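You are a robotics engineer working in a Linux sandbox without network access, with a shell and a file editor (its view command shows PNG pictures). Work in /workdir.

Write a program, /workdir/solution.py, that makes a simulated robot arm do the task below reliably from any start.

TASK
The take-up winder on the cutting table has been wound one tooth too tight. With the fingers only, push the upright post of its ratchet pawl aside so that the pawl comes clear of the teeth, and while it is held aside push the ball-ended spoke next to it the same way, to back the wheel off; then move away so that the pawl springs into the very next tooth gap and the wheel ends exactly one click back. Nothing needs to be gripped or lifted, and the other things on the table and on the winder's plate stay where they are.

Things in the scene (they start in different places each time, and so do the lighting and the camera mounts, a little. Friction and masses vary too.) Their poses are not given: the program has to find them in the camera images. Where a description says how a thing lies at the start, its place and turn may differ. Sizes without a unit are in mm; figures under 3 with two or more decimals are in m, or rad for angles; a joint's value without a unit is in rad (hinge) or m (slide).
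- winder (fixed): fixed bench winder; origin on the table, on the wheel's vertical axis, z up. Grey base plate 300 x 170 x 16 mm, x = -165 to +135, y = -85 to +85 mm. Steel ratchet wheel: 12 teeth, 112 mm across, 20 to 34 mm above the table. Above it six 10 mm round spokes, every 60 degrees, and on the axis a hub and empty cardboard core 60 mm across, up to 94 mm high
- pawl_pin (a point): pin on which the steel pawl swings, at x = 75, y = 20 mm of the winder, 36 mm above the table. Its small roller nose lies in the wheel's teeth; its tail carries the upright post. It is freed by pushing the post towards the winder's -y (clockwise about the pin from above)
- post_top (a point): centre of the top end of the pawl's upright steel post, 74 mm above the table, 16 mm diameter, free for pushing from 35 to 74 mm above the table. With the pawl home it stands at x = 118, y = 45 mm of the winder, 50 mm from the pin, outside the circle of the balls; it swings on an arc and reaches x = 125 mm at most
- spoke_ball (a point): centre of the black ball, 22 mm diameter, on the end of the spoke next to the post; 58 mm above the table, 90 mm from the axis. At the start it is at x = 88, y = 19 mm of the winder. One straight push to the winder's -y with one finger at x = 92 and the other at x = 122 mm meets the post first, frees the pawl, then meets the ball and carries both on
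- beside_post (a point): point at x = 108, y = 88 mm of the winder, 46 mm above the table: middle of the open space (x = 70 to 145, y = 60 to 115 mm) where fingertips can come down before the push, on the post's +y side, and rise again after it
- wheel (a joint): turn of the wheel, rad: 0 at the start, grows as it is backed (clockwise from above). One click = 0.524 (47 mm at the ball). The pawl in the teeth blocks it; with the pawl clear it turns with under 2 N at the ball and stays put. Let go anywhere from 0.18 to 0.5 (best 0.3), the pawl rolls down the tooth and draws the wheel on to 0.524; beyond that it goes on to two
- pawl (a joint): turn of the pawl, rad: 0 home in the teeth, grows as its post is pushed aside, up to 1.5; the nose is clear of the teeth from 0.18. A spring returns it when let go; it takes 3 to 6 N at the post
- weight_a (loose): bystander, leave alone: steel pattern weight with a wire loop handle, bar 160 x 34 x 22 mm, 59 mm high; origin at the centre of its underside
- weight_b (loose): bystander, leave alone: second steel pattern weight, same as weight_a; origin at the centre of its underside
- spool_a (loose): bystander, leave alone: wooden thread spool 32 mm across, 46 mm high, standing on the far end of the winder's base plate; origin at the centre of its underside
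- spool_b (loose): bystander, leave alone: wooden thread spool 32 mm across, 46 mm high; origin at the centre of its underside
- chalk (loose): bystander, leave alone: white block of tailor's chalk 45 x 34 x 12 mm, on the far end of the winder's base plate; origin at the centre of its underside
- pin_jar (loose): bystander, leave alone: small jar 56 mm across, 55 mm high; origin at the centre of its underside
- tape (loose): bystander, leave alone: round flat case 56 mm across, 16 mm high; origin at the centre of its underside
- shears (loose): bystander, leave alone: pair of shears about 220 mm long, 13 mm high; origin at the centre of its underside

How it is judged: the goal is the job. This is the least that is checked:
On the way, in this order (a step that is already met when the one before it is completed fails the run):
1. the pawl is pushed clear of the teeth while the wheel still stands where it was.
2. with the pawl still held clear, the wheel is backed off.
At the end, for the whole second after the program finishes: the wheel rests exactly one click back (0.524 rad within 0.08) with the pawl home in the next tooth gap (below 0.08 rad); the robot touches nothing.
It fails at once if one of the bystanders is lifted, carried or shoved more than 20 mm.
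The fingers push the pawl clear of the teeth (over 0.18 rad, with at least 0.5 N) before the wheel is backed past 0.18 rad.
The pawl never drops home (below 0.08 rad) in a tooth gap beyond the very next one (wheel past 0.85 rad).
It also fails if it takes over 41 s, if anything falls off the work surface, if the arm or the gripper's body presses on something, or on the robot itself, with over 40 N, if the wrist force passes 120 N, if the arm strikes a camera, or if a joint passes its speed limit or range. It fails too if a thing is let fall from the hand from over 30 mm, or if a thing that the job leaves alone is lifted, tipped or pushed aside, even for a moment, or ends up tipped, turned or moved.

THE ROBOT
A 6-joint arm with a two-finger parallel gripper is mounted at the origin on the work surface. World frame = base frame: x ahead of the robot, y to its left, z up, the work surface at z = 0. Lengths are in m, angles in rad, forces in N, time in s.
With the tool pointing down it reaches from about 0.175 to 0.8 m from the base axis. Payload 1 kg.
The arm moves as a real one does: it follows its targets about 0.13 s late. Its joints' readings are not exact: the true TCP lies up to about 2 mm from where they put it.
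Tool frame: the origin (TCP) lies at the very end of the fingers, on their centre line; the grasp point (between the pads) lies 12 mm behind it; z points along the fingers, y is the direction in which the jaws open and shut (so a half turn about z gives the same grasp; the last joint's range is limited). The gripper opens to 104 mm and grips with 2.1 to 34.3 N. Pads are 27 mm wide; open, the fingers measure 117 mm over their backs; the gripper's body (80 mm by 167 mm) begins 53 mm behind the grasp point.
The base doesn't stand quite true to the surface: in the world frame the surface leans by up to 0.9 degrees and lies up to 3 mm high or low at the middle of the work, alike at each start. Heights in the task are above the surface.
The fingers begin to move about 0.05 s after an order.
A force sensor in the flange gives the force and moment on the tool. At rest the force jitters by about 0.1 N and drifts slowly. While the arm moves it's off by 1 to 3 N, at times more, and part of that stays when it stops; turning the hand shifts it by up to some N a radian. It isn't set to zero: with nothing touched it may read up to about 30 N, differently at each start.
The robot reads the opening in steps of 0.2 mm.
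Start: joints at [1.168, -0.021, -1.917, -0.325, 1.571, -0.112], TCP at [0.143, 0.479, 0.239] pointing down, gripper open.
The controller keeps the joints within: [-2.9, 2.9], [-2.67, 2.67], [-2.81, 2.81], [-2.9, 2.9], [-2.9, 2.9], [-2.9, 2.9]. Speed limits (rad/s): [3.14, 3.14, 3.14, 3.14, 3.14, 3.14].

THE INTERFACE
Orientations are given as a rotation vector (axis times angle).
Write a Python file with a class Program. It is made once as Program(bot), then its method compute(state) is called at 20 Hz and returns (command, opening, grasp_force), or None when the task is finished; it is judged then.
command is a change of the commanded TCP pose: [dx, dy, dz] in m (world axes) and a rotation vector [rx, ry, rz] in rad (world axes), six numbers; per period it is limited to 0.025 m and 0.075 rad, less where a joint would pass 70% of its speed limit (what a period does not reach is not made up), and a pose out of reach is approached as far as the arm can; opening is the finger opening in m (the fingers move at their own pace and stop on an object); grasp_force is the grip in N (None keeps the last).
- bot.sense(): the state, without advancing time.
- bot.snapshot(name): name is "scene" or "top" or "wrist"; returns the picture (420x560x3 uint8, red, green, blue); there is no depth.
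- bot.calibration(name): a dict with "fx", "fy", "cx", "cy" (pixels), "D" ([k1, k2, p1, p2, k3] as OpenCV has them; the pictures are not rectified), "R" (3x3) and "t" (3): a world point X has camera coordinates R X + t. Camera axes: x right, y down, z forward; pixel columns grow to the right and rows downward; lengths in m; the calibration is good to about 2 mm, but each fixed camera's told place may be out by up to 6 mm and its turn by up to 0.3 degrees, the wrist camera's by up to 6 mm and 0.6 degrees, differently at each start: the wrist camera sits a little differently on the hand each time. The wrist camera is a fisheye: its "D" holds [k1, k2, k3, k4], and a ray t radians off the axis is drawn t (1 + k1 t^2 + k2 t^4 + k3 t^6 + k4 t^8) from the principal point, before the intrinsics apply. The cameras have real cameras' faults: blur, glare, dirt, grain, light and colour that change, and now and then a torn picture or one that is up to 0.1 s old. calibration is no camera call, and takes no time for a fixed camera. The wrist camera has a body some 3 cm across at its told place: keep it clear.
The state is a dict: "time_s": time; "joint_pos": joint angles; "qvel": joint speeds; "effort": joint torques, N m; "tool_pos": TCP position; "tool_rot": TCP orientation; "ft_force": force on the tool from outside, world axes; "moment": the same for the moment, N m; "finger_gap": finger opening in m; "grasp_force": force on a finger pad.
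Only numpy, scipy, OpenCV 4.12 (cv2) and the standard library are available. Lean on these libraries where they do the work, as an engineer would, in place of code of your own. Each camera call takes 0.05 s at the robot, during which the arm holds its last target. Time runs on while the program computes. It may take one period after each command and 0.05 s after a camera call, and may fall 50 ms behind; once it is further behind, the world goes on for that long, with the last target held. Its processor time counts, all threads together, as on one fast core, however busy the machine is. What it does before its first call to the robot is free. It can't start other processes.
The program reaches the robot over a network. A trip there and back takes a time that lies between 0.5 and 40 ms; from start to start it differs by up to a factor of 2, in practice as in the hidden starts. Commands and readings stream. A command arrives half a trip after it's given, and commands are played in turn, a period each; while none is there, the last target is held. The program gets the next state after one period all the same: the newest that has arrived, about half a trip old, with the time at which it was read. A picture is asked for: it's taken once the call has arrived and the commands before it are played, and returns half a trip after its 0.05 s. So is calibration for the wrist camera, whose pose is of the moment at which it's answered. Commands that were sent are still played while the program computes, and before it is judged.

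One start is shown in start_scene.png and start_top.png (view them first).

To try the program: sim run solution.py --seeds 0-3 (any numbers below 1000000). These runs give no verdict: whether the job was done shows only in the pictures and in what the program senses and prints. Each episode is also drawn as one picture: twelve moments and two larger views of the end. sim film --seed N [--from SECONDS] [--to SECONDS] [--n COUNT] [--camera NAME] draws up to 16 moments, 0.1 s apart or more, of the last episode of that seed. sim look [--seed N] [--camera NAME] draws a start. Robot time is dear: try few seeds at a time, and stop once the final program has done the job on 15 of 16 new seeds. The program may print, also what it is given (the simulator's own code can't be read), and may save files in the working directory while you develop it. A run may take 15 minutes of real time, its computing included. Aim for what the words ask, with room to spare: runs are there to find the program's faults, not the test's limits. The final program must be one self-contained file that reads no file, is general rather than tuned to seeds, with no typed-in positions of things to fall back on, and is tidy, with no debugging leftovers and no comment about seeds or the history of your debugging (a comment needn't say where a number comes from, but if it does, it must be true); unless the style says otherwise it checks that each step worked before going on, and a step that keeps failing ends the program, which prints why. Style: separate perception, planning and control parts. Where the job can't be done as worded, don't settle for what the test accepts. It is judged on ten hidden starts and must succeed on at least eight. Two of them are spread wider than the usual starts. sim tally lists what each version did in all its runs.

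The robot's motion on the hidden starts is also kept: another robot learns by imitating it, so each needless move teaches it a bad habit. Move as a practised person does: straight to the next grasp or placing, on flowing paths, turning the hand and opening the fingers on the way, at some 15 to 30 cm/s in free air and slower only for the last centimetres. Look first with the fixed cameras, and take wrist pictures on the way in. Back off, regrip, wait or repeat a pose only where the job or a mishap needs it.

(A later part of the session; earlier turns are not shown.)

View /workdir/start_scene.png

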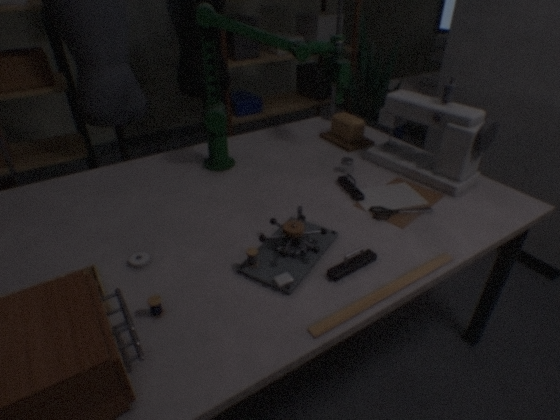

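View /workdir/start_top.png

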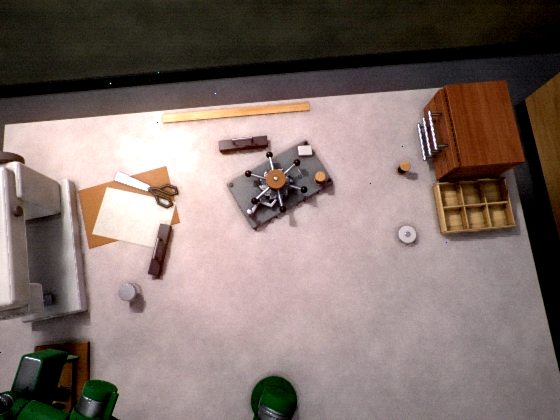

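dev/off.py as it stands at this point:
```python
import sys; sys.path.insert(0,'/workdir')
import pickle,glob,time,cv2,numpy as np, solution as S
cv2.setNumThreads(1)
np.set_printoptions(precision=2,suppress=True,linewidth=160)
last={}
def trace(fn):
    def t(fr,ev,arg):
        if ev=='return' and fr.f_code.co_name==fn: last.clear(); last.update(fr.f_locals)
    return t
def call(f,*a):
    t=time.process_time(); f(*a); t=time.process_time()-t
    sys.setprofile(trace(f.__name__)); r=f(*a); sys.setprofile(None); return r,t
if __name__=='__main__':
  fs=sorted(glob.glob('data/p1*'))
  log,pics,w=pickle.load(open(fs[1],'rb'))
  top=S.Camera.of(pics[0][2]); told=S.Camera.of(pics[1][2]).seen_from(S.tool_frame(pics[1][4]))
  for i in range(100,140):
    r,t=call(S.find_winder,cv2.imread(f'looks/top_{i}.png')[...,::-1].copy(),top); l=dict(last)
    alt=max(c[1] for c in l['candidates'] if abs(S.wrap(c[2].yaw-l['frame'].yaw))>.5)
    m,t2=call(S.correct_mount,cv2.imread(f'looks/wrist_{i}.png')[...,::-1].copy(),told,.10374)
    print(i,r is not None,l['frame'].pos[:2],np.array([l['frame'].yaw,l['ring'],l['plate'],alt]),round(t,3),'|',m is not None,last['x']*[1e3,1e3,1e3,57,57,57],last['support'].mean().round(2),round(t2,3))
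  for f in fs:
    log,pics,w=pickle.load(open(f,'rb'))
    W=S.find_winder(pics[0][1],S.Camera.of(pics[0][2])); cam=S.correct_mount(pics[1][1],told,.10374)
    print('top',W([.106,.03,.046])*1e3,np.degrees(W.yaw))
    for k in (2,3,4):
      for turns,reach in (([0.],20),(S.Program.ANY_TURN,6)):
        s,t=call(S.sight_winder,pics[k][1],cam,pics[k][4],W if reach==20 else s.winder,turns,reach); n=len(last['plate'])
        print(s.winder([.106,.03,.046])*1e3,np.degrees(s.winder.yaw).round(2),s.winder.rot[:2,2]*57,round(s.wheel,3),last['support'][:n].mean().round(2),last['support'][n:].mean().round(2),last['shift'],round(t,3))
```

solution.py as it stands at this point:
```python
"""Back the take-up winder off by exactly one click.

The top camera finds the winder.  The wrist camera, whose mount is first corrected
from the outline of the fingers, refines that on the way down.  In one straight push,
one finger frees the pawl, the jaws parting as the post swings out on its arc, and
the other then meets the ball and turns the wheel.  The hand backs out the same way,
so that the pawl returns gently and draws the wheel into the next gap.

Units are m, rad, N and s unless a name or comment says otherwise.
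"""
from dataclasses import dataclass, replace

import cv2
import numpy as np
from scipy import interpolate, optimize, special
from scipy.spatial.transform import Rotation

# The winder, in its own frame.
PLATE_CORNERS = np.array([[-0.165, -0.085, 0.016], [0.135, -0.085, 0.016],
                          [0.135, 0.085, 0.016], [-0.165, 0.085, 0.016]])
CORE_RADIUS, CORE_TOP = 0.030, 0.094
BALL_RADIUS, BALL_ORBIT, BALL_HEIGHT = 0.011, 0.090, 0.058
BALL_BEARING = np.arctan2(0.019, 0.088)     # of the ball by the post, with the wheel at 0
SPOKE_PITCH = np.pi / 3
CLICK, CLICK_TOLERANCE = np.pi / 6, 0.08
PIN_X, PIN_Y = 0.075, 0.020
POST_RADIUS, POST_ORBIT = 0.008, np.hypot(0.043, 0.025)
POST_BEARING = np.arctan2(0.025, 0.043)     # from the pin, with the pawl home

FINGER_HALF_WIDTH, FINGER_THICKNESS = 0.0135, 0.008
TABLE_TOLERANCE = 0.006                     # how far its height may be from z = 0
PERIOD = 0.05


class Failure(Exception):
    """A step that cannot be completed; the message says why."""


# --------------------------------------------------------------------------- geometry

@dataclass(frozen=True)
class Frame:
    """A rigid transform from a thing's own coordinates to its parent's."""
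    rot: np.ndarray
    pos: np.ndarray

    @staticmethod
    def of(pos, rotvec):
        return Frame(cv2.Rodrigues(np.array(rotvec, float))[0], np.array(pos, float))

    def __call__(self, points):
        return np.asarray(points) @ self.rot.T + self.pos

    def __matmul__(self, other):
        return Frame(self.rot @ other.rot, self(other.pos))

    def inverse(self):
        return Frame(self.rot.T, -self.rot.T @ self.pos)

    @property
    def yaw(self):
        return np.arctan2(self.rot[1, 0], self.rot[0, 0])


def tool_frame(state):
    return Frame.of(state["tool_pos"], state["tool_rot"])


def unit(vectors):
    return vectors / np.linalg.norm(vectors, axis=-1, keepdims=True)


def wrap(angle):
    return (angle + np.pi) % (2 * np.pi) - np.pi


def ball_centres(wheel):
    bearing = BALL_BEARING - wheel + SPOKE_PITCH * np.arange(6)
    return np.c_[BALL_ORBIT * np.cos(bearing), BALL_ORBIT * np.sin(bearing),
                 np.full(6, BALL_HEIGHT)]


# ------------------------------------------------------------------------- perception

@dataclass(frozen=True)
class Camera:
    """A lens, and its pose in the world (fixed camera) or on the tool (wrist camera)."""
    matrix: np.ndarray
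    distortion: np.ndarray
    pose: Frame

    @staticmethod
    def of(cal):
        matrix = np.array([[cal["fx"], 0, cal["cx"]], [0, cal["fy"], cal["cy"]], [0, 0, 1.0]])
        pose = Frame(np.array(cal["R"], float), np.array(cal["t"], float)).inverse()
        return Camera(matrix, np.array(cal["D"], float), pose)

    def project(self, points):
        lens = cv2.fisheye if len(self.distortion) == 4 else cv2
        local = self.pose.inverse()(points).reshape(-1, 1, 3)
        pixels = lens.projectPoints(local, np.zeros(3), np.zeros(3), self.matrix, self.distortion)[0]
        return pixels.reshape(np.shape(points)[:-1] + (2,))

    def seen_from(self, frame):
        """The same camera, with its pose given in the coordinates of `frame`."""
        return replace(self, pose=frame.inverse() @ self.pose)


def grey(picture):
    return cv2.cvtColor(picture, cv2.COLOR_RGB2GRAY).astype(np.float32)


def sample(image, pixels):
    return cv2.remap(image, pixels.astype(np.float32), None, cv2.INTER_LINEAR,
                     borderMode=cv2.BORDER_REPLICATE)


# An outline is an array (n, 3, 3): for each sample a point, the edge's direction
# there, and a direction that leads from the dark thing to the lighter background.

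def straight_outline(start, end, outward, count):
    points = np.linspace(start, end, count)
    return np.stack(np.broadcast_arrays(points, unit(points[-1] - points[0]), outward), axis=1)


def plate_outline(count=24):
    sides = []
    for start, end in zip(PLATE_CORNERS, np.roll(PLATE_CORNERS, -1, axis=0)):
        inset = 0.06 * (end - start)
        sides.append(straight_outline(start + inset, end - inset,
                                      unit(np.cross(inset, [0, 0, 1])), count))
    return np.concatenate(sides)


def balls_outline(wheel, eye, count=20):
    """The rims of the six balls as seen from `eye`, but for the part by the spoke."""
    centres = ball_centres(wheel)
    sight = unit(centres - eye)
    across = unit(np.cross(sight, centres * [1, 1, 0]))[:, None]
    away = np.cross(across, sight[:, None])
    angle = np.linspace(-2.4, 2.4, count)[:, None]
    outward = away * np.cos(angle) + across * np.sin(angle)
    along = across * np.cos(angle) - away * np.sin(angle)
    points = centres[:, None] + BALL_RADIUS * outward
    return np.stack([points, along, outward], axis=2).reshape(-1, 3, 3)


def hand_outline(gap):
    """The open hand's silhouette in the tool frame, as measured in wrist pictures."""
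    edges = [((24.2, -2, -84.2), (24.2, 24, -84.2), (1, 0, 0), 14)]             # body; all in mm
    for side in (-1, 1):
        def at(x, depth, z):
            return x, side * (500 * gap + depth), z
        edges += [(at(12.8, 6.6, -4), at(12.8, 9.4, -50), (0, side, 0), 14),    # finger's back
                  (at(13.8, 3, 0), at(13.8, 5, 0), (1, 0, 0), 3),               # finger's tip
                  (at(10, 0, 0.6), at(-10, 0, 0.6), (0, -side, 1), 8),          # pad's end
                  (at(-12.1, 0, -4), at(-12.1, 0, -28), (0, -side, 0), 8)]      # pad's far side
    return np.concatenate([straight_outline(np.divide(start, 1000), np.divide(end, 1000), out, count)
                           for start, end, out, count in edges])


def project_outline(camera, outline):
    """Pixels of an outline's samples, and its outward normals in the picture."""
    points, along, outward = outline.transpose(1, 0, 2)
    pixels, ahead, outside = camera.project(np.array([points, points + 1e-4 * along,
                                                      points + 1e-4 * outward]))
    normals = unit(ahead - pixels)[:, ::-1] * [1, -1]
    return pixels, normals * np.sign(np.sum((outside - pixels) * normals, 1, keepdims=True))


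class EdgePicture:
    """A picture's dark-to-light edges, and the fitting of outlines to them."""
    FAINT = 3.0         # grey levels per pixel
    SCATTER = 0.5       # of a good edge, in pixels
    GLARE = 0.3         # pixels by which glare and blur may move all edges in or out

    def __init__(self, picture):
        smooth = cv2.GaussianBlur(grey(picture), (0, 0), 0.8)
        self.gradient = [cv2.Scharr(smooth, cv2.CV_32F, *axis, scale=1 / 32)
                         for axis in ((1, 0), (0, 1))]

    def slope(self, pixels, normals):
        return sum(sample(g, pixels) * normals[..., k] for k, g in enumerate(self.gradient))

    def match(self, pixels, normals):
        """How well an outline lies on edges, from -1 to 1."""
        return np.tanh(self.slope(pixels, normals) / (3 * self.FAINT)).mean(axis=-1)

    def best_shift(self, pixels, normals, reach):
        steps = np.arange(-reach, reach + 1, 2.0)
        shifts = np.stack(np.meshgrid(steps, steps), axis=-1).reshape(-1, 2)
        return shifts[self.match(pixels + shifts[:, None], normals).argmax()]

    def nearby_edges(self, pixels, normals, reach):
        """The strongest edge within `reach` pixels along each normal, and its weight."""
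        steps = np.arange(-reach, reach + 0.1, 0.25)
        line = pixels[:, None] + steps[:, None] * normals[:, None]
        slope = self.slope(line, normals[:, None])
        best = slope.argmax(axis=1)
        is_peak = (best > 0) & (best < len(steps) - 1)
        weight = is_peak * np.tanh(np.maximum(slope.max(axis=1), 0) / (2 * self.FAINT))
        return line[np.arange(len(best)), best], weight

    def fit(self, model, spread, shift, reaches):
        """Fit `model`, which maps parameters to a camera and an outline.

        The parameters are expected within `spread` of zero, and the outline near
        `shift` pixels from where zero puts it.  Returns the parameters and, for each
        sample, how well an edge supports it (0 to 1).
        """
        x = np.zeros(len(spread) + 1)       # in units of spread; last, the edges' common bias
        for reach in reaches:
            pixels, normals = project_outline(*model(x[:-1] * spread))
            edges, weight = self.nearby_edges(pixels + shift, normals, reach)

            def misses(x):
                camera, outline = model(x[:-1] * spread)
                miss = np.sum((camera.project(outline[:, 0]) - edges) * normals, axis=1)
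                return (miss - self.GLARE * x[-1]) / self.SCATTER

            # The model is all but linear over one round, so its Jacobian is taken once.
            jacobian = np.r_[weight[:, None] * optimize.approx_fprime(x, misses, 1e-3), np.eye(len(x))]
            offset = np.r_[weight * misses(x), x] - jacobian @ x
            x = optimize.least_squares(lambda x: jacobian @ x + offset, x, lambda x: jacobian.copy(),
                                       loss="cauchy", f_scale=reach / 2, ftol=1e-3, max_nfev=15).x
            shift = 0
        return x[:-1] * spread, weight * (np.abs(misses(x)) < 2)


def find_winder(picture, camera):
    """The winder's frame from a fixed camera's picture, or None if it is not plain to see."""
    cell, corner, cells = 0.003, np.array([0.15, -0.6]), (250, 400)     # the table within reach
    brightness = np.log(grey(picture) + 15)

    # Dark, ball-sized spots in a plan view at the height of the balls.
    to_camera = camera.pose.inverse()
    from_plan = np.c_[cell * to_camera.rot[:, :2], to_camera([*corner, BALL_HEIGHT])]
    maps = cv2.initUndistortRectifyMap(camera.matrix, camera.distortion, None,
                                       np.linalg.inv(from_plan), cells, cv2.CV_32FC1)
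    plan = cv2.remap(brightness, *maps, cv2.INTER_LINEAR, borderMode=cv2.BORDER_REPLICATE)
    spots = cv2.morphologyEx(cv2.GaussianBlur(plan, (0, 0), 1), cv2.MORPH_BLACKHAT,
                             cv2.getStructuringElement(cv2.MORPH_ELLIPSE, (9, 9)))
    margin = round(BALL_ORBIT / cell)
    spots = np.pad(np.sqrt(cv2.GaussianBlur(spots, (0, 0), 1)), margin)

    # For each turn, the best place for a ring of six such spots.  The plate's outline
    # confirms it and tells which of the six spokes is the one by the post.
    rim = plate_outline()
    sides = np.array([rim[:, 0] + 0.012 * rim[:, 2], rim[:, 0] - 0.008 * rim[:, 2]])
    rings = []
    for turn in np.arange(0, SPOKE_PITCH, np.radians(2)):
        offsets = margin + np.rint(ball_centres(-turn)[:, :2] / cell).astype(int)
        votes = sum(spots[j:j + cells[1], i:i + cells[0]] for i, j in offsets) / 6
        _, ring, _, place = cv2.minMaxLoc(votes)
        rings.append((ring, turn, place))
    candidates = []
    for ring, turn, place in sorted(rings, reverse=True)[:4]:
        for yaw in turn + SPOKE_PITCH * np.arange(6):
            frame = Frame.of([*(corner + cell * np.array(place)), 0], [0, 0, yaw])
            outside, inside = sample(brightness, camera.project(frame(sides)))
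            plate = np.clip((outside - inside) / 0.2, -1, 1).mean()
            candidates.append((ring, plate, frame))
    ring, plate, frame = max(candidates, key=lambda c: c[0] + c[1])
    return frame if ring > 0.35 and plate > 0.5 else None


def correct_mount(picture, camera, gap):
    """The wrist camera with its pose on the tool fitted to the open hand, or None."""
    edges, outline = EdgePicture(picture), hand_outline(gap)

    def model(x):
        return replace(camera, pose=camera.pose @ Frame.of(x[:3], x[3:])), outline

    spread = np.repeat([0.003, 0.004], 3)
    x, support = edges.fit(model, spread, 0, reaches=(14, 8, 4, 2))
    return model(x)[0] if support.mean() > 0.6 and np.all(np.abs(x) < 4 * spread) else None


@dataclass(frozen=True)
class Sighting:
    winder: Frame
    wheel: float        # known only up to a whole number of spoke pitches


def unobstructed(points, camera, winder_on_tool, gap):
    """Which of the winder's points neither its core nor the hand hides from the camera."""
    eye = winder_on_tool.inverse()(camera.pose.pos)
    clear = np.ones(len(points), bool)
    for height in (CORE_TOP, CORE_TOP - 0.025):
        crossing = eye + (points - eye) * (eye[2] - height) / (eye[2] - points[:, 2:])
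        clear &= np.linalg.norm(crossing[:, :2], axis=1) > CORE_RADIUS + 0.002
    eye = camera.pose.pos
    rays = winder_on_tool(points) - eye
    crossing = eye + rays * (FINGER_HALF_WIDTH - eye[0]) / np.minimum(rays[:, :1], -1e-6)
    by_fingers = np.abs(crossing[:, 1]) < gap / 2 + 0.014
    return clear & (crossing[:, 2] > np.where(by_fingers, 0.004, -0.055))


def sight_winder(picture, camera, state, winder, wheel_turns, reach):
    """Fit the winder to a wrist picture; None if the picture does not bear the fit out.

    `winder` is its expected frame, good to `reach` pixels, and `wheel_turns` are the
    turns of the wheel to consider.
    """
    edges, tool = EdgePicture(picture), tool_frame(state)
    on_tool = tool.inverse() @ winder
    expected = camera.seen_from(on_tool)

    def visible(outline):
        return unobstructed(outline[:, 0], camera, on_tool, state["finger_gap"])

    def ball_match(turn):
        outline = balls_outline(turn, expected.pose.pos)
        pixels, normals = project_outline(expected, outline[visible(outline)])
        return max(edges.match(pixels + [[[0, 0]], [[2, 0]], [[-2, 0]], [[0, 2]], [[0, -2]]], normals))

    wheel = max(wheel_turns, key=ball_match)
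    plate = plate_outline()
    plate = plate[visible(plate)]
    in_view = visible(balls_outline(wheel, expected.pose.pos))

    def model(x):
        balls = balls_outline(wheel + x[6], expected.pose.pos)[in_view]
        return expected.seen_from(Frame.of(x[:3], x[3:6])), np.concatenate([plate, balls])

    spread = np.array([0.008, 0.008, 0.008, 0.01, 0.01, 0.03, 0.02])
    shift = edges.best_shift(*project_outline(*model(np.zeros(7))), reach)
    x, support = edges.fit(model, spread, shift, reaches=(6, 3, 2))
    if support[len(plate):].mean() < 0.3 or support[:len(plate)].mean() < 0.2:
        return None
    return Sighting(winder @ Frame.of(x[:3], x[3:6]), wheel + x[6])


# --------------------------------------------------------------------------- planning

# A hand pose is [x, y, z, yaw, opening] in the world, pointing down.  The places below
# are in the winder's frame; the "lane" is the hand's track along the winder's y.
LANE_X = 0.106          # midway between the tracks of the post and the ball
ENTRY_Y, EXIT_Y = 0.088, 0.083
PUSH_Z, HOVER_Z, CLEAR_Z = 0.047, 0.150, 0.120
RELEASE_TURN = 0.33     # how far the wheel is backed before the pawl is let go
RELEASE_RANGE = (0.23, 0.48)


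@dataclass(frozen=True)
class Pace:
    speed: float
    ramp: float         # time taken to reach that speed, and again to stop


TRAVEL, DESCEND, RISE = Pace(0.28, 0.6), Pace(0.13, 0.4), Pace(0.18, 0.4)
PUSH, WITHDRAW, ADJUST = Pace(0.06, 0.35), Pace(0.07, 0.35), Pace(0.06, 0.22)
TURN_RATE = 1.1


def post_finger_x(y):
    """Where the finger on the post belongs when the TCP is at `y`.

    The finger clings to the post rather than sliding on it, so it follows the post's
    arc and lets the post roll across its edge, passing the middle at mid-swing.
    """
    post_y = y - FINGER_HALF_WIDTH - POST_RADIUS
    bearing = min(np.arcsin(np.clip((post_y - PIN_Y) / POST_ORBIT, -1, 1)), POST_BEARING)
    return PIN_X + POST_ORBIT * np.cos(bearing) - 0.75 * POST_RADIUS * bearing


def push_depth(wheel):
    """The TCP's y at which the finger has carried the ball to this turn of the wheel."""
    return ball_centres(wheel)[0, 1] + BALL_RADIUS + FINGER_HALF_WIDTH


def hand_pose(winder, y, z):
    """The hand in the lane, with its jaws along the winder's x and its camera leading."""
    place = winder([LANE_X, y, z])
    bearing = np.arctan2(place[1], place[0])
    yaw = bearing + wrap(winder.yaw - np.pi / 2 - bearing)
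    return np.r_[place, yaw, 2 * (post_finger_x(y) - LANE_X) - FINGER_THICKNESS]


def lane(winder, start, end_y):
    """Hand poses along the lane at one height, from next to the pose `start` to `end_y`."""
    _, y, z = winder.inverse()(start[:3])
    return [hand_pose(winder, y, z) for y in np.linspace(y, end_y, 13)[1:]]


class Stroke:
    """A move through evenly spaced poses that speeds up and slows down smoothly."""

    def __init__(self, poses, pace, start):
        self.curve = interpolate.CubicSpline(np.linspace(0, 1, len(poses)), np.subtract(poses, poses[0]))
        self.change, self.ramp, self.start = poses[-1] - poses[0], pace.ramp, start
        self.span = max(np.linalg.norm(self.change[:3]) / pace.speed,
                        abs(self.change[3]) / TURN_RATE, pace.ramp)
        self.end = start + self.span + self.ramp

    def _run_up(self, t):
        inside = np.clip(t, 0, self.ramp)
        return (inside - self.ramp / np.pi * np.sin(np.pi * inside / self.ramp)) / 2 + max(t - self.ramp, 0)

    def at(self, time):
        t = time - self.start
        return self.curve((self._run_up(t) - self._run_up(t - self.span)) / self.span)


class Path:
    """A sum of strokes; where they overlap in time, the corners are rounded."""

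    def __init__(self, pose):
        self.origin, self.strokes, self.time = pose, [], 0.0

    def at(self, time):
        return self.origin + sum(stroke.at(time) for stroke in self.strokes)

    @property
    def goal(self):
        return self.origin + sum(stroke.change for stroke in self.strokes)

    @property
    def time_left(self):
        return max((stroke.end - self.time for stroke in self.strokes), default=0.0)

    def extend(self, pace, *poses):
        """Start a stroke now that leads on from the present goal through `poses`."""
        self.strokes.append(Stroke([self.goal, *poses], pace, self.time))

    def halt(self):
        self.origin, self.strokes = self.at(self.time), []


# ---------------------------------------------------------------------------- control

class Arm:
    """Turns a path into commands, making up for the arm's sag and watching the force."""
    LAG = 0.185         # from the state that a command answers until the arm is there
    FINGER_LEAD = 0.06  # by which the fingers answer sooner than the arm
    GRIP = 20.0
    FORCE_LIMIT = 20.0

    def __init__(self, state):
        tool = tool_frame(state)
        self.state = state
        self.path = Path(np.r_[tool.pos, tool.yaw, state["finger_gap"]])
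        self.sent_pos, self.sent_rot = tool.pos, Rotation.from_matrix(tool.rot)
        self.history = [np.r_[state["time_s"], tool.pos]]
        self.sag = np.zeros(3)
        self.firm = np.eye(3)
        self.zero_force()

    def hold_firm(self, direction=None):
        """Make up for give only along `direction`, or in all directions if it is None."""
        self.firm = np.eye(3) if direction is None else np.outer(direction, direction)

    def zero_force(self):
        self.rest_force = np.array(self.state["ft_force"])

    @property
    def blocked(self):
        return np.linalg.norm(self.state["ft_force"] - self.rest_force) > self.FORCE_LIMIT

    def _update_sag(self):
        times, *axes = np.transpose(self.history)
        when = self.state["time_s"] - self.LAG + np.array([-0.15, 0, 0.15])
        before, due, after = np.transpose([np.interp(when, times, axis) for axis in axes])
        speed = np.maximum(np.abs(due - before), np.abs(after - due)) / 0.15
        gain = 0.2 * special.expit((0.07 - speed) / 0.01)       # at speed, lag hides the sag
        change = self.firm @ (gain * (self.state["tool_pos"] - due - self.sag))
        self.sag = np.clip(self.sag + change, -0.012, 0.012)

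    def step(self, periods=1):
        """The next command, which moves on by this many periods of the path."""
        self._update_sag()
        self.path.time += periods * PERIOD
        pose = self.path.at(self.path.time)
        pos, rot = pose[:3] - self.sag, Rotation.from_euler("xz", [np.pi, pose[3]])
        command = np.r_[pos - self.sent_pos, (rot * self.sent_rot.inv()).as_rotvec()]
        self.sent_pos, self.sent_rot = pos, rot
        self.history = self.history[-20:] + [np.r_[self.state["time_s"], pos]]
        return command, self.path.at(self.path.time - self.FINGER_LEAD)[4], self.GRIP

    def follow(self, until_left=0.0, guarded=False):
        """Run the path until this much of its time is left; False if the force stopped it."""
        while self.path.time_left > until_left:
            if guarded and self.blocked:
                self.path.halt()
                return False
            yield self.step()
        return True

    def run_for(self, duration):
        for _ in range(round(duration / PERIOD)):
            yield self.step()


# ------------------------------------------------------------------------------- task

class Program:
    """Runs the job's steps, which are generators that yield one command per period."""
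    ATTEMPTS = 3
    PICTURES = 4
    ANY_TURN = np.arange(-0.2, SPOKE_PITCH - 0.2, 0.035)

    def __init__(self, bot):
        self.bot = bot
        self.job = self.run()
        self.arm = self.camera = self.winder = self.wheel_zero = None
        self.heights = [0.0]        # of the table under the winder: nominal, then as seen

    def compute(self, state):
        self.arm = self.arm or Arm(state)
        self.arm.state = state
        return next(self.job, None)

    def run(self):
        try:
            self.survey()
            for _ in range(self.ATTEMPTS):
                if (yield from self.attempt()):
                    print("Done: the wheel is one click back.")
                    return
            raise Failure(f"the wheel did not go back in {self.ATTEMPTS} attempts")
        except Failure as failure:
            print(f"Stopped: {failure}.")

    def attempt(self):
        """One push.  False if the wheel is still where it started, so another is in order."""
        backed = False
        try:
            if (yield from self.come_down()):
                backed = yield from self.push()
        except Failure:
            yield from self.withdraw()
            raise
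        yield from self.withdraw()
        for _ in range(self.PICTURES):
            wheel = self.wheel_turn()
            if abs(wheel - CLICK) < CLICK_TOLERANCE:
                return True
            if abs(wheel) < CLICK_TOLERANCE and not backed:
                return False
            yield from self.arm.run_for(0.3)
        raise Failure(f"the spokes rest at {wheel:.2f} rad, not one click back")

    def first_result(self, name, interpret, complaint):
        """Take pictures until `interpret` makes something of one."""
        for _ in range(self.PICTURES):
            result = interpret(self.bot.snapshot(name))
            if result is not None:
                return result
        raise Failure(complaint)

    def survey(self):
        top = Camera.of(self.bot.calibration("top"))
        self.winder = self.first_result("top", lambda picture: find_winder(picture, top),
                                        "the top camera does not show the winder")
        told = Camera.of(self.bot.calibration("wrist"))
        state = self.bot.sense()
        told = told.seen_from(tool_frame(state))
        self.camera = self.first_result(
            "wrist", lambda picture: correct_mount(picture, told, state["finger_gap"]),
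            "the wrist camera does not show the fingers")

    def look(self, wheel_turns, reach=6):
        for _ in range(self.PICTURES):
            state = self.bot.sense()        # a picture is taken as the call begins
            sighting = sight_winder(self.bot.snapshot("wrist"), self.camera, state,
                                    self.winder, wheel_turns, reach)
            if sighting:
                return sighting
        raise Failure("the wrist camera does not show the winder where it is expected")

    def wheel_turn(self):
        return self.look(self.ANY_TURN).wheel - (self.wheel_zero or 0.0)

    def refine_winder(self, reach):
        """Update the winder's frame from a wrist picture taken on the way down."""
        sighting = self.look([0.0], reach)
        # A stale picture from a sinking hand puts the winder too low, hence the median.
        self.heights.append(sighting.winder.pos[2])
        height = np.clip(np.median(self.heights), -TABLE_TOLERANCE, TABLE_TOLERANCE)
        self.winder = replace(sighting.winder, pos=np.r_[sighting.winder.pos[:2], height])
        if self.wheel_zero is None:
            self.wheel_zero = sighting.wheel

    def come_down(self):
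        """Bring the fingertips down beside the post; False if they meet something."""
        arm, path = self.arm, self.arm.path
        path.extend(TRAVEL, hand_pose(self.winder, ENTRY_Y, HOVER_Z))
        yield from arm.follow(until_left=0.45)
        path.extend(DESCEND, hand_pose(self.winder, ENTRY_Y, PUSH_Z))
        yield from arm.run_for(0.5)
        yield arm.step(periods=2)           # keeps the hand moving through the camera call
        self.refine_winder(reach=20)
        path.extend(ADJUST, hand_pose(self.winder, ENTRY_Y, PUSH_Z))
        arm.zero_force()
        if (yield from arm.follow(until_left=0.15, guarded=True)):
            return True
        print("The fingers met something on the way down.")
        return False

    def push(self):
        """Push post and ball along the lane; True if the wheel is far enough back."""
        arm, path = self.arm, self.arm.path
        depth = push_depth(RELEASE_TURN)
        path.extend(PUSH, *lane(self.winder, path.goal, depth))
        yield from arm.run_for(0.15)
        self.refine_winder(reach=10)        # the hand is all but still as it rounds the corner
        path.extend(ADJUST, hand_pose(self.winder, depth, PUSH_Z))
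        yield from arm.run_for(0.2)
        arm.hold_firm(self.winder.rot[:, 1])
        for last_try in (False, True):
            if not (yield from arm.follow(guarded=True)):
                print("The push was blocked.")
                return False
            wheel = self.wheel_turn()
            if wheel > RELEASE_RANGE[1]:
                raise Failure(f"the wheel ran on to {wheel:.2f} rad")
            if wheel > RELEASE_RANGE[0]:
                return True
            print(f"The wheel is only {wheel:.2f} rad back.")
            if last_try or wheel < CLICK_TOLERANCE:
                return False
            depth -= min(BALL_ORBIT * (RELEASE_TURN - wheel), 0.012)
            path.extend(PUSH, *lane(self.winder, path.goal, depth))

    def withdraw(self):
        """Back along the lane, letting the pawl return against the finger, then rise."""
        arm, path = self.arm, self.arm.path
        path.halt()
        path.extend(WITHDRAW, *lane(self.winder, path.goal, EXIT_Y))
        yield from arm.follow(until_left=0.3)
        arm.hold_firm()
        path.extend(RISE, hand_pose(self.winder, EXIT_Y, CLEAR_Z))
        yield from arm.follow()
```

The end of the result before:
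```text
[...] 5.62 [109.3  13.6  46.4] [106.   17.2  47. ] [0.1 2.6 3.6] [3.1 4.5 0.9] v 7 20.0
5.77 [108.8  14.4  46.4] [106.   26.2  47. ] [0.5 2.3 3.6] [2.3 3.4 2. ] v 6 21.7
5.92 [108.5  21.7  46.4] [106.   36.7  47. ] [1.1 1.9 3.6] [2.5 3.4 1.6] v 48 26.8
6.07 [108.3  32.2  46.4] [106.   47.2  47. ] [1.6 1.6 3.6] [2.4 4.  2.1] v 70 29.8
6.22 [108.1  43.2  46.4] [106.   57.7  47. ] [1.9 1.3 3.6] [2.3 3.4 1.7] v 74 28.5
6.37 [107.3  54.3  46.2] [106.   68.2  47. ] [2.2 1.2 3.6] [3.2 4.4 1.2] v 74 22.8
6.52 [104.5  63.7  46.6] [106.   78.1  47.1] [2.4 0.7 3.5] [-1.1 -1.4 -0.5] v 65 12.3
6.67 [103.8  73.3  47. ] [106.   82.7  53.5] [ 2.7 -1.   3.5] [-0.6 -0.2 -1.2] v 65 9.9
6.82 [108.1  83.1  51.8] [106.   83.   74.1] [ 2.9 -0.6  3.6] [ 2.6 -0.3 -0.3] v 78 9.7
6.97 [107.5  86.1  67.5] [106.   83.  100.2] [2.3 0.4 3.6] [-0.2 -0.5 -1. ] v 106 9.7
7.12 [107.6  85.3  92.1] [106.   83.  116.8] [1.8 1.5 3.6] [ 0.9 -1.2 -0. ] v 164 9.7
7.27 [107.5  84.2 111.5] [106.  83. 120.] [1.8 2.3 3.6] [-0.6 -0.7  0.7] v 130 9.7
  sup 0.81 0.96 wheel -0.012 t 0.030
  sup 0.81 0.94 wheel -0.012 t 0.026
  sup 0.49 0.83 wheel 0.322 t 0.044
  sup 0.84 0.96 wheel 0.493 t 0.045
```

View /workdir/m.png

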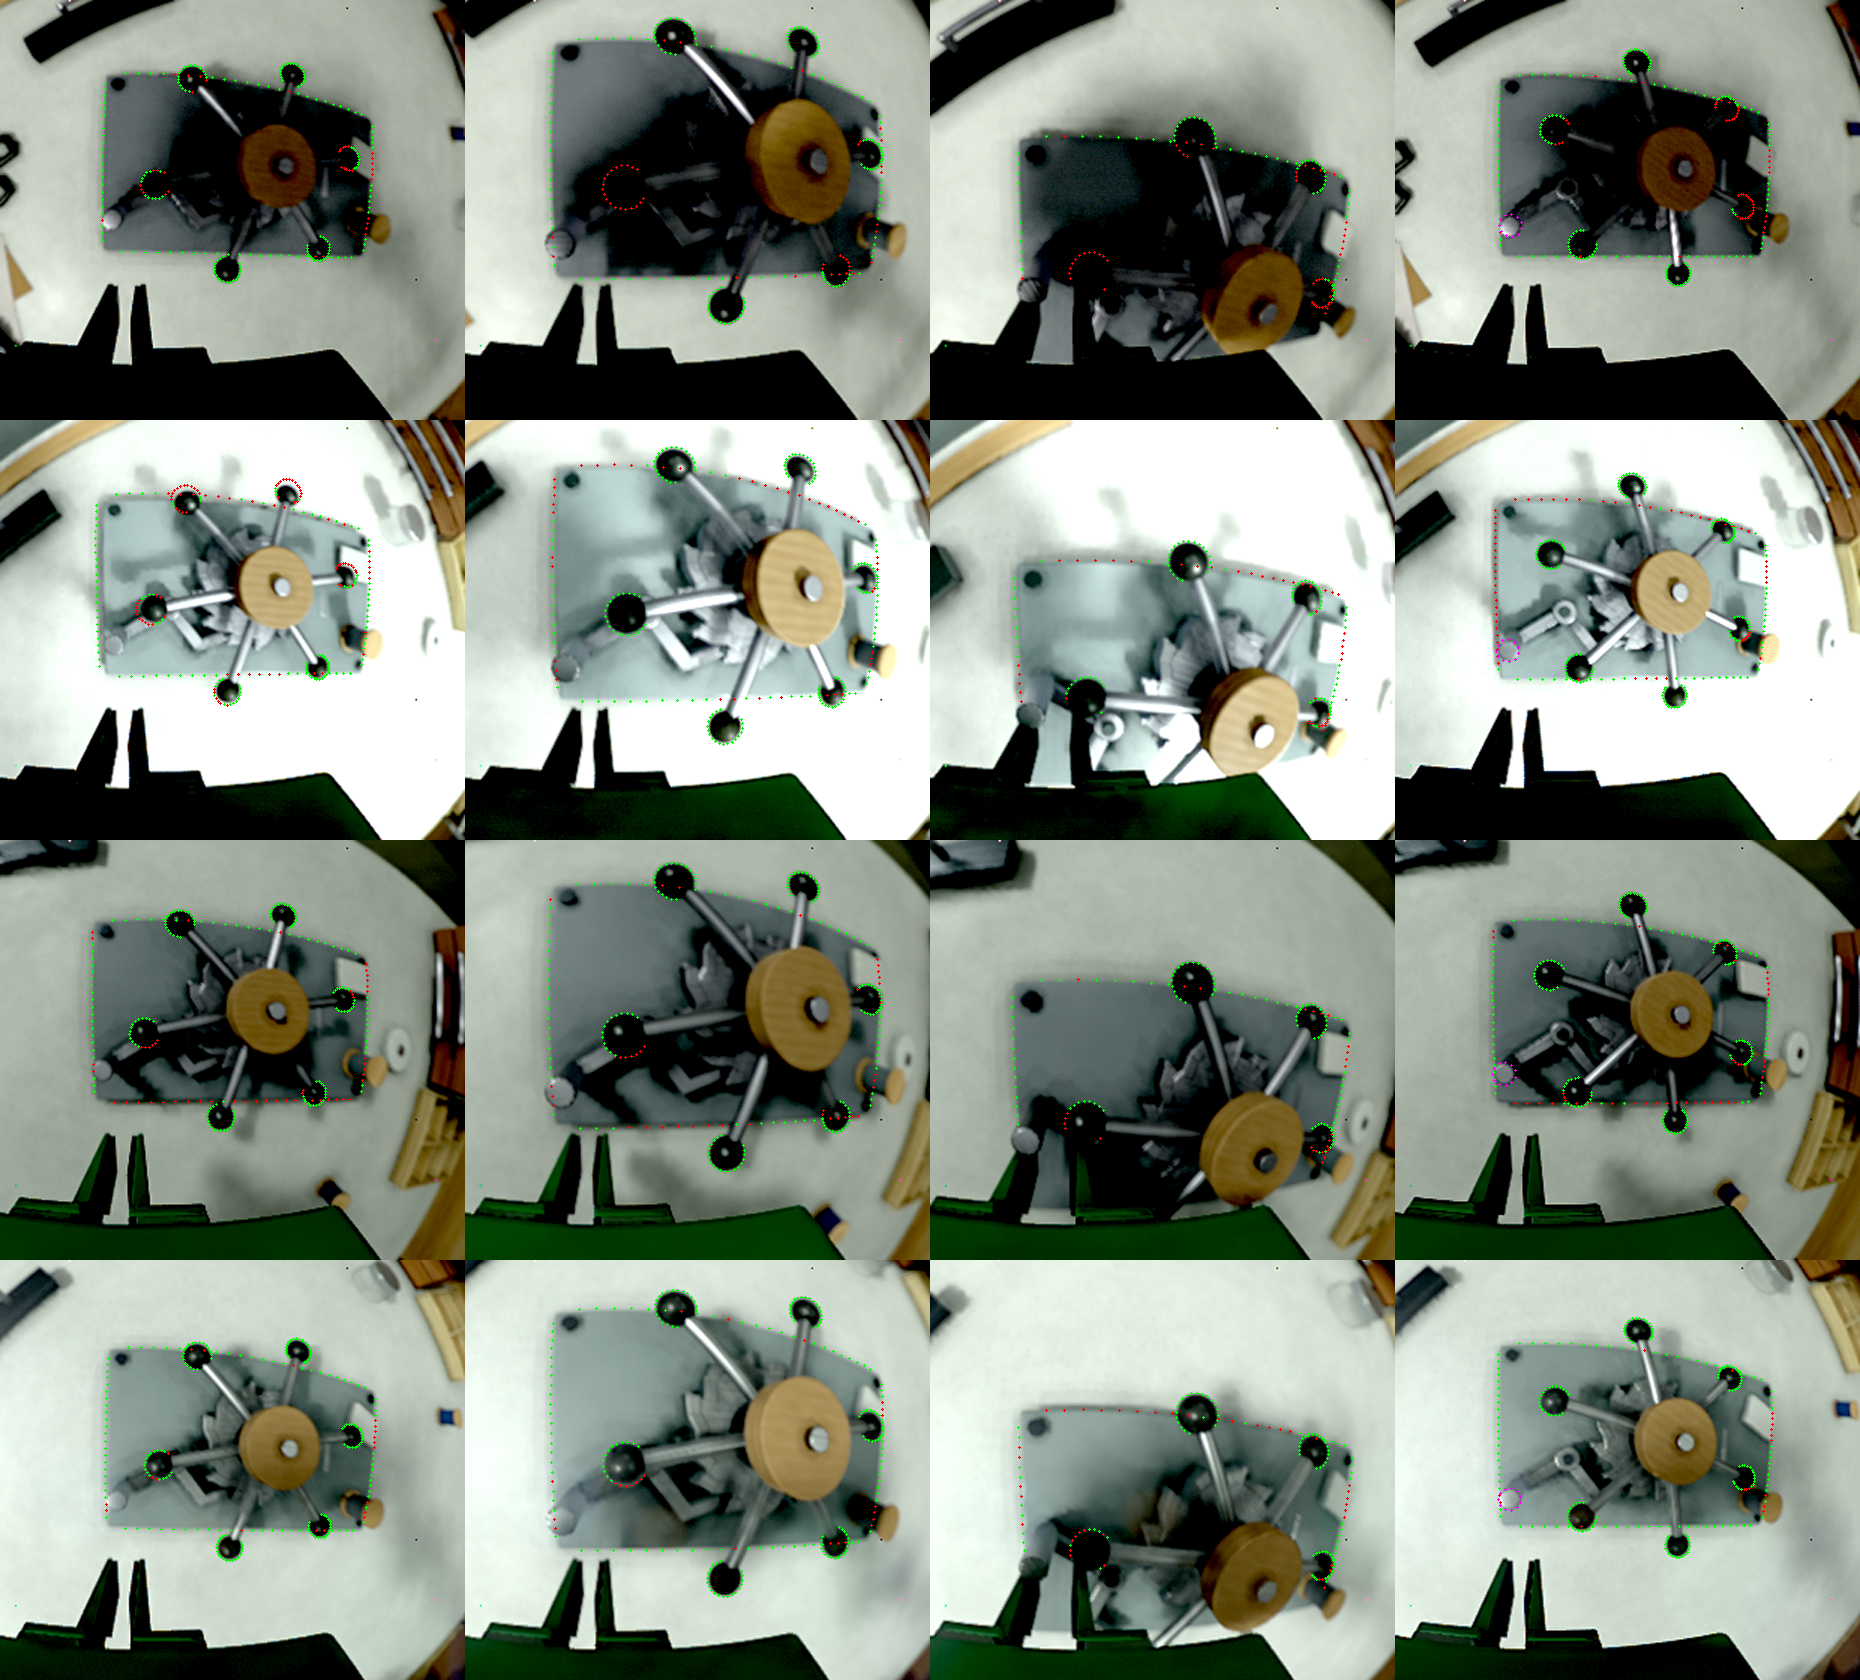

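```bash
cd /workdir; python3 - <<'E'
s=open('solution.py').read()
def rep(a,b):
    global s
    assert s.count(a)==1,a
    s=s.replace(a,b)
rep("def fit(self, model, spread, shift, reaches):","def fit(self, model, spread, reaches, shift=0, trust=1.0):")
rep('''`shift` pixels from where zero puts it.  Returns the parameters and, for each
        sample, how well an edge supports it (0 to 1).''','''`shift` pixels from where zero puts it; `trust` weighs its samples.  Returns the
        parameters and, for each sample, how well an edge supports it (0 to 1).''')
rep("edges, weight = self.nearby_edges(pixels + shift, normals, reach)\n","edges, strength = self.nearby_edges(pixels + shift, normals, reach)\n            weight = trust * strength\n")
rep("return x[:-1] * spread, weight * (","return x[:-1] * spread, strength * (")
rep("and its weight.\"\"\"","and its strength.\"\"\"")
rep("        weight = is_peak *","        strength = is_peak *"); rep("best], weight","best], strength")
rep("edges.fit(model, spread, 0, reaches=(14, 8, 4, 2))","edges.fit(model, spread, (14, 8, 4, 2))")
rep('''    shift = edges.best_shift(*project_outline(*model(np.zeros(7))), reach)
    x, support = edges.fit(model, spread, shift, reaches=(6, 3, 2))
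''','''    trust = np.repeat([0.35, 1.0], [len(plate), in_view.sum()])     # shadows mimic the plate's edge
    shift = edges.best_shift(*project_outline(*model(np.zeros(7))), reach)
    x, support = edges.fit(model, spread, (6, 4, 3, 2), shift, trust)
''')
rep("0.75 * POST_RADIUS","POST_RADIUS")
rep("        arm.hold_firm()\n        path.extend(RISE","        path.extend(RISE")
rep("        arm, path = self.arm, self.arm.path\n        path.extend(TRAVEL","        arm, path = self.arm, self.arm.path\n        arm.hold_firm()\n        path.extend(TRAVEL")
open('solution.py','w').write(s)
E
cat > dev/stress.py <<'E'
import sys; sys.path.insert(0,'/workdir')
import pickle,glob,cv2,numpy as np, solution as S
from off import call,last
np.set_printoptions(precision=1,suppress=True,linewidth=160)
rng=np.random.default_rng(0); Q=[.106,.03,.046]
for f in sorted(glob.glob('data/r_*'))[-int(sys.argv[1]):]:
    d=pickle.load(open(f,'rb')); W=S.Frame(*d['winder']); out=''
    for k,(pic,c,st,w,turns,reach,r) in enumerate(d['looks'][:4]):
        E=[];bad=0;sup=[];wh=[]
        for n in range(12):
            a=[1,.4,.2,.2][k]
            P=W@S.Frame.of(rng.uniform(-1,1,3)*[.014,.014,.006]*a,[0,0,rng.uniform(-.04,.04)*a])
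            sys.setprofile(__import__('off').trace('sight_winder')); s=S.sight_winder(pic,S.Camera(c[0],c[1],S.Frame(*c[2])),st,P,turns,reach); sys.setprofile(None)
            m=len(last['plate']); sup.append((last['support'][:m].mean(),last['support'][m:].mean()))
            if s is None: bad+=1; continue
            E.append((W.inverse()(s.winder(Q))-Q)*1e3); wh.append(s.wheel)
        E=np.array(E); out+=f' | {bad} {E.mean(0)} ±{np.abs(E-E.mean(0)).max():.1f} w{min(wh):.2f}/{max(wh):.2f} s{np.min(sup,0)[0]:.2f},{np.min(sup,0)[1]:.2f}'
    print(out)
E
export OPENBLAS_NUM_THREADS=1; python3 dev/stress.py 6
for s in $(seq 200 319); do for c in wrist top; do f=$(sim look --seed $s --camera $c | awk '{print $2}'); mv $f looks/${c}_$s.png; done; done
sed 's/range(100,140)/range(200,320)/' dev/off.py > dev/off2.py; python3 dev/off2.py | head -120 > off2.txt; grep -c "True.*True" off2.txt; grep False off2.txt; python3 - <<'E'
import re,numpy as np
A=np.array([[float(x) for x in re.findall(r'-?\d+\.?\d*(?:e-?\d+)?',l)] for l in open('off2.txt')])
np.set_printoptions(precision=2,suppress=True,linewidth=160)
print('seed x y yaw ring plate alt t mount(6) support t'); print(A.min(0)); print(A.max(0)); print(A[np.argsort(A[:,5]-A[:,6])[:4]])
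E
```

```text
 | 0 [-0.4  0.9  1.7] ±0.1 w-0.01/-0.01 s0.66,1.00 | 0 [ 0.1 -0.   0.2] ±0.1 w-0.02/-0.02 s0.56,0.92 | 0 [ 0.2  1.5 -1.6] ±0.5 w0.33/0.33 s0.45,0.90 | 0 [-0.1  0.8 -0.8] ±0.3 w0.49/0.50 s0.63,1.00
 | 0 [-0.2  0.6  1.1] ±0.1 w-0.01/-0.01 s0.77,0.65 | 0 [0.  0.2 0.2] ±0.2 w-0.02/-0.01 s0.66,0.80 | 0 [ 0.4 -0.4 -1.9] ±0.8 w0.30/0.32 s0.40,0.54 | 0 [-0.1  0.2 -0.8] ±0.1 w0.49/0.49 s0.80,0.71
 | 0 [-0.4 -0.3  1.8] ±0.2 w-0.02/-0.01 s0.79,0.81 | 0 [-0.   0.1  0.2] ±0.1 w-0.01/-0.01 s0.69,0.75 | 0 [-0.1  0.4 -1.3] ±0.1 w0.32/0.32 s0.53,0.51 | 0 [ 0.  -0.6 -1.2] ±0.1 w0.49/0.49 s0.82,0.70
 | 0 [-0.5  0.8  0.5] ±0.8 w-0.01/-0.00 s0.38,0.99 | 0 [-0.2  0.6 -0.8] ±0.3 w-0.01/-0.00 s0.54,0.98 | 0 [-0.5  1.2 -2.5] ±0.3 w0.32/0.32 s0.32,0.81 | 0 [-0.   0.1 -1.4] ±0.2 w0.49/0.50 s0.44,0.96
 | 0 [ 0.8 -0.5  0.2] ±0.1 w-0.01/-0.01 s0.53,0.87 | 0 [ 0.1 -0.1 -1.4] ±0.2 w-0.01/-0.01 s0.60,0.92 | 0 [ 0.4 -0.5 -2.8] ±0.1 w0.31/0.31 s0.65,0.85 | 0 [ 0.3 -1.  -2.7] ±0.1 w0.49/0.49 s0.61,0.89
 | 0 [-0.4  0.1  1.2] ±0.1 w-0.01/-0.01 s0.79,0.97 | 0 [-0.1  0.1 -0.1] ±0.0 w-0.01/-0.01 s0.80,0.94 | 0 [ 0.1  0.7 -1.3] ±0.9 w0.31/0.32 s0.39,0.82 | 0 [-0.1 -0.1 -1. ] ±0.1 w0.49/0.49 s0.83,0.95
118
212 True [ 0.64 -0.21] [1.82 1.14 0.88 0.49] 0.031 | False [ 3.34 -3.63  0.18  1.03 -0.02  0.06] 0.99 0.023
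239 False [ 0.51 -0.2 ] [-2.02  0.82  0.15  0.14] 0.036 | True [ 0.64 -4.03  2.45  0.15  0.04  0.16] 1.0 0.019
seed x y yaw ring plate alt t mount(6) support t
[200.     0.45  -0.29  -2.02   0.69   0.15   0.14   0.02  -5.67  -4.8   -5.12  -0.38  -0.46  -0.51   0.99   0.01]
[319.     0.72   0.11   2.44   1.28   0.99   0.65   0.06   5.46   5.56   5.51   1.03   0.62   0.4    1.     0.04]
[[239.     0.51  -0.2   -2.02   0.82   0.15   0.14   0.04   0.64  -4.03   2.45   0.15   0.04   0.16   1.     0.02]
 [297.     0.49  -0.25   1.01   0.98   0.64   0.4    0.03   5.46  -0.19   1.46  -0.08  -0.07  -0.4    1.     0.02]
 [214.     0.61  -0.12   1.92   1.15   0.8    0.53   0.03  -0.67   2.91   0.18   0.39  -0.18  -0.21   1.     0.02]
 [203.     0.7   -0.02   1.5    1.09   0.94   0.65   0.03  -0.8   -0.35  -5.12  -0.08   0.08   0.01   1.     0.02]]
```

```bash
cd /workdir; python3 -c "
import cv2,numpy as np
I=[cv2.imread(f'looks/{n}.png') for n in ('top_239','top_297','wrist_212')]
Z=[cv2.resize(i[130:300,240:440],(560,476),interpolation=cv2.INTER_CUBIC) for i in I]
cv2.imwrite('m.png',np.vstack([np.hstack(I),np.hstack(Z)]))"
```

View /workdir/m.png

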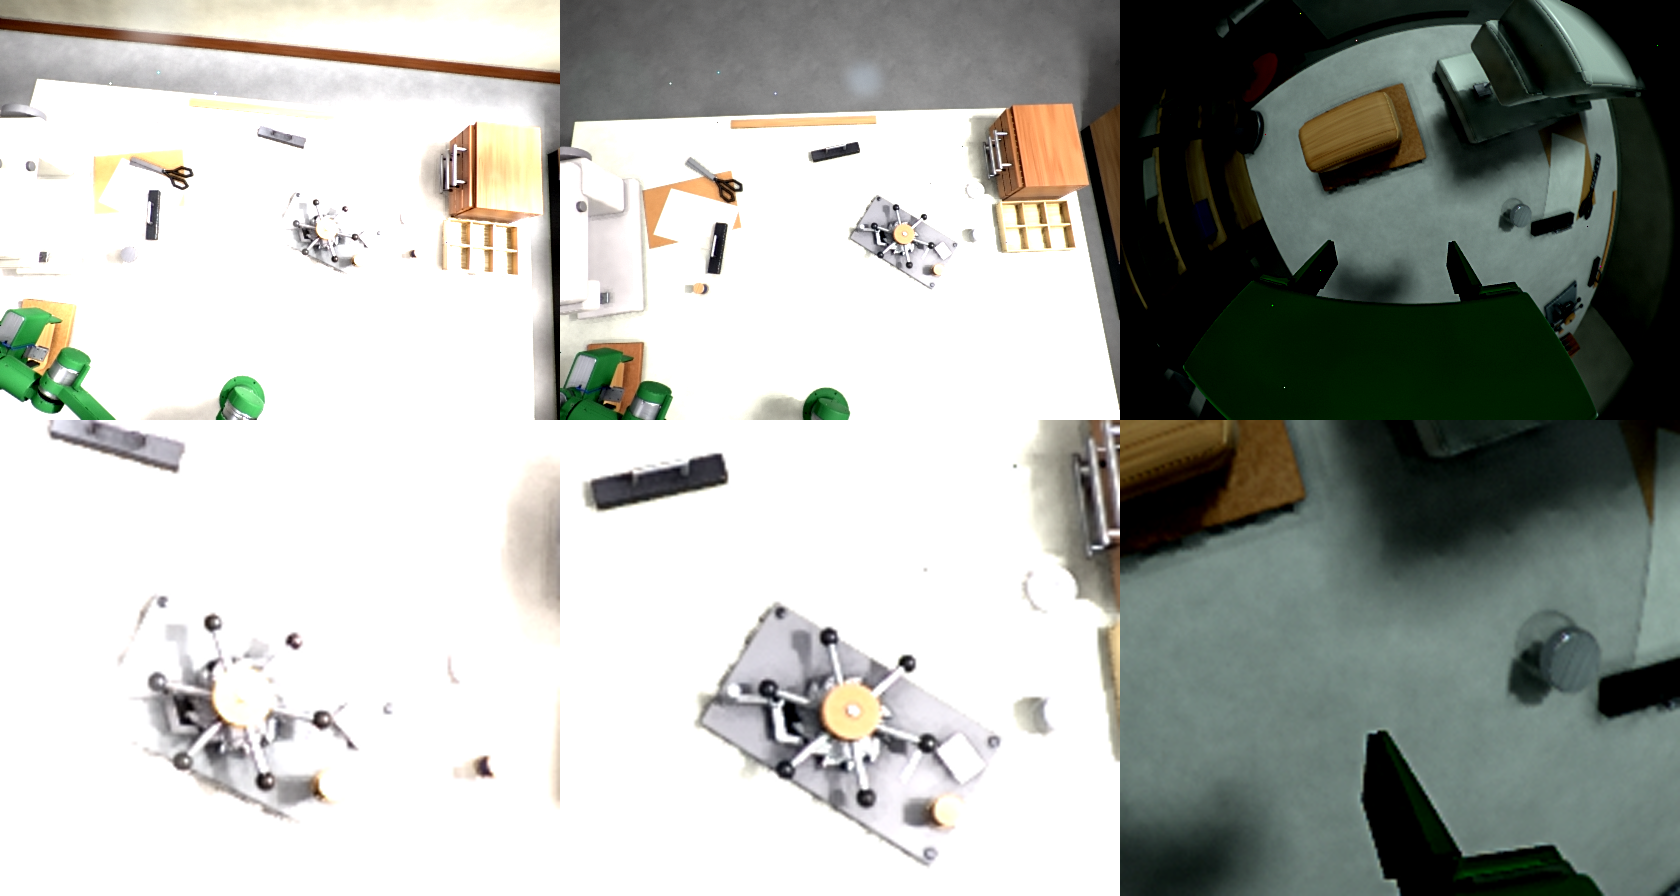

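```bash
cd /workdir; export OPENBLAS_NUM_THREADS=1; for s in 239 297 $(seq 100 129); do f=$(sim look --seed $s --camera scene | awk '{print $2}'); mv $f looks/scene_$s.png; done
cat > dev/sc.py <<'E'
from off import *
ds=[pickle.load(open(f,'rb')) for f in sorted(glob.glob('data/p0*'))]
def go(pic,cal):
    r,t=call(S.find_winder,pic,S.Camera.of(cal)); l=dict(last)
    alt=max(c[1] for c in l['candidates'] if abs(S.wrap(c[2].yaw-l['frame'].yaw))>.5)
    return f"{r is not None} {l['frame'].pos[:2]*1e3} {np.array([l['frame'].yaw,l['ring'],l['plate'],alt])}"
for d in ds: print(go(*d['top']),'|',go(*d['scene']))
for i in [239,297,*range(100,130)]:
    print(i,go(cv2.imread(f'looks/top_{i}.png')[...,::-1].copy(),ds[0]['top'][1]),'|',go(cv2.imread(f'looks/scene_{i}.png')[...,::-1].copy(),ds[0]['scene'][1]))
E
python3 dev/sc.py
```

```text
True [570. -42.] [1.05 0.73 0.94 0.39] | False [552. -33.] [1.05 0.62 0.38 0.37]
True [582. 105.] [2.13 0.97 0.96 0.51] | False [588.  96.] [2.09 0.5  0.42 0.35]
239 False [ 513. -201.] [-2.02  0.82  0.15  0.14] | True [ 513. -198.] [1.26 0.51 0.75 0.36]
297 True [ 495. -255.] [1.01 0.98 0.64 0.4 ] | True [ 480. -225.] [1.01 0.59 0.55 0.31]
100 True [654. -75.] [0.87 1.12 0.96 0.46] | False [663. -93.] [0.94 0.56 0.48 0.21]
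101 True [ 528. -198.] [1.47 1.15 0.92 0.56] | True [ 537. -183.] [1.54 0.72 0.73 0.39]
102 True [519. -33.] [1.47 1.04 0.96 0.47] | True [525. -63.] [1.47 0.58 0.94 0.39]
103 True [ 711. -105.] [2.13 1.   0.97 0.5 ] | False [ 690. -117.] [2.16 0.77 0.14 0.17]
104 True [609. -63.] [1.05 1.21 0.95 0.57] | True [570. -54.] [1.05 0.6  0.59 0.35]
105 True [561. -57.] [1.29 0.98 0.93 0.4 ] | True [570. -39.] [1.36 0.66 0.81 0.34]
106 True [ 666. -138.] [1.47 1.17 0.94 0.44] | False [ 660. -114.] [1.54 0.8  0.44 0.42]
107 True [ 600. -111.] [1.71 1.15 0.94 0.4 ] | False [ 567. -117.] [1.71 0.71 0.42 0.29]
108 True [675. -30.] [1.36 0.91 0.87 0.33] | True [693.   0.] [1.36 0.63 0.72 0.29]
109 True [702. -60.] [1.26 1.08 0.9  0.55] | True [684. -63.] [1.22 0.62 0.56 0.4 ]
110 True [708. -72.] [1.47 0.97 0.94 0.61] | True [720. -42.] [1.54 0.6  0.92 0.5 ]
111 True [ 573. -147.] [1.78 1.07 0.92 0.56] | True [ 567. -141.] [1.68 0.63 0.65 0.36]
112 True [516.  60.] [1.05 1.06 0.91 0.4 ] | True [456.  93.] [1.08 0.5  0.59 0.41]
113 True [ 552. -165.] [1.57 1.09 0.92 0.43] | True [ 579. -144.] [1.61 0.64 0.63 0.33]
114 True [ 615. -204.] [1.71 1.11 0.91 0.53] | True [ 606. -192.] [1.75 0.64 0.86 0.45]
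115 True [ 597. -117.] [1.88 0.7  0.83 0.36] | True [ 597. -120.] [1.88 0.58 0.9  0.3 ]
116 True [678.  -6.] [2.02 0.74 0.87 0.49] | False [654.   3.] [1.99 0.8  0.27 0.17]
117 True [ 645. -231.] [1.29 1.24 0.86 0.47] | True [ 663. -222.] [1.29 0.61 0.82 0.43]
118 True [522. -51.] [1.12 0.9  0.8  0.31] | False [492.  -3.] [1.12 0.67 0.37 0.35]
119 True [561.  27.] [0.98 1.05 0.93 0.41] | True [528.  63.] [1.15 0.57 0.6  0.39]
120 True [684. -87.] [2.09 1.12 0.96 0.52] | True [663. -78.] [2.06 0.69 0.57 0.34]
121 True [ 639. -210.] [1.68 1.09 0.91 0.51] | True [ 654. -210.] [1.61 0.59 0.92 0.41]
122 True [543. -99.] [1.19 1.16 0.93 0.36] | True [525. -60.] [1.12 0.44 0.52 0.3 ]
123 True [ 492. -303.] [0.94 0.75 0.95 0.48] | True [ 507. -315.] [0.94 0.4  0.79 0.3 ]
124 True [534. -99.] [1.57 1.15 0.92 0.57] | True [531. -54.] [1.75 0.62 0.59 0.31]
125 True [ 591. -195.] [1.08 0.92 0.9  0.49] | False [ 591. -174.] [1.12 0.72 0.48 0.31]
126 True [627.  51.] [2.2  1.1  0.79 0.43] | True [591.  78.] [2.2  0.55 0.58 0.42]
127 True [ 594. -135.] [2.16 0.75 0.9  0.57] | True [ 627. -141.] [2.16 0.52 0.83 0.41]
128 True [660.  30.] [1.5  1.14 0.94 0.56] | False [609.  63.] [1.5  0.53 0.4  0.36]
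129 True [ 579. -222.] [2.06 0.95 0.96 0.54] | True [ 603. -216.] [2.09 0.58 0.73 0.32]
```

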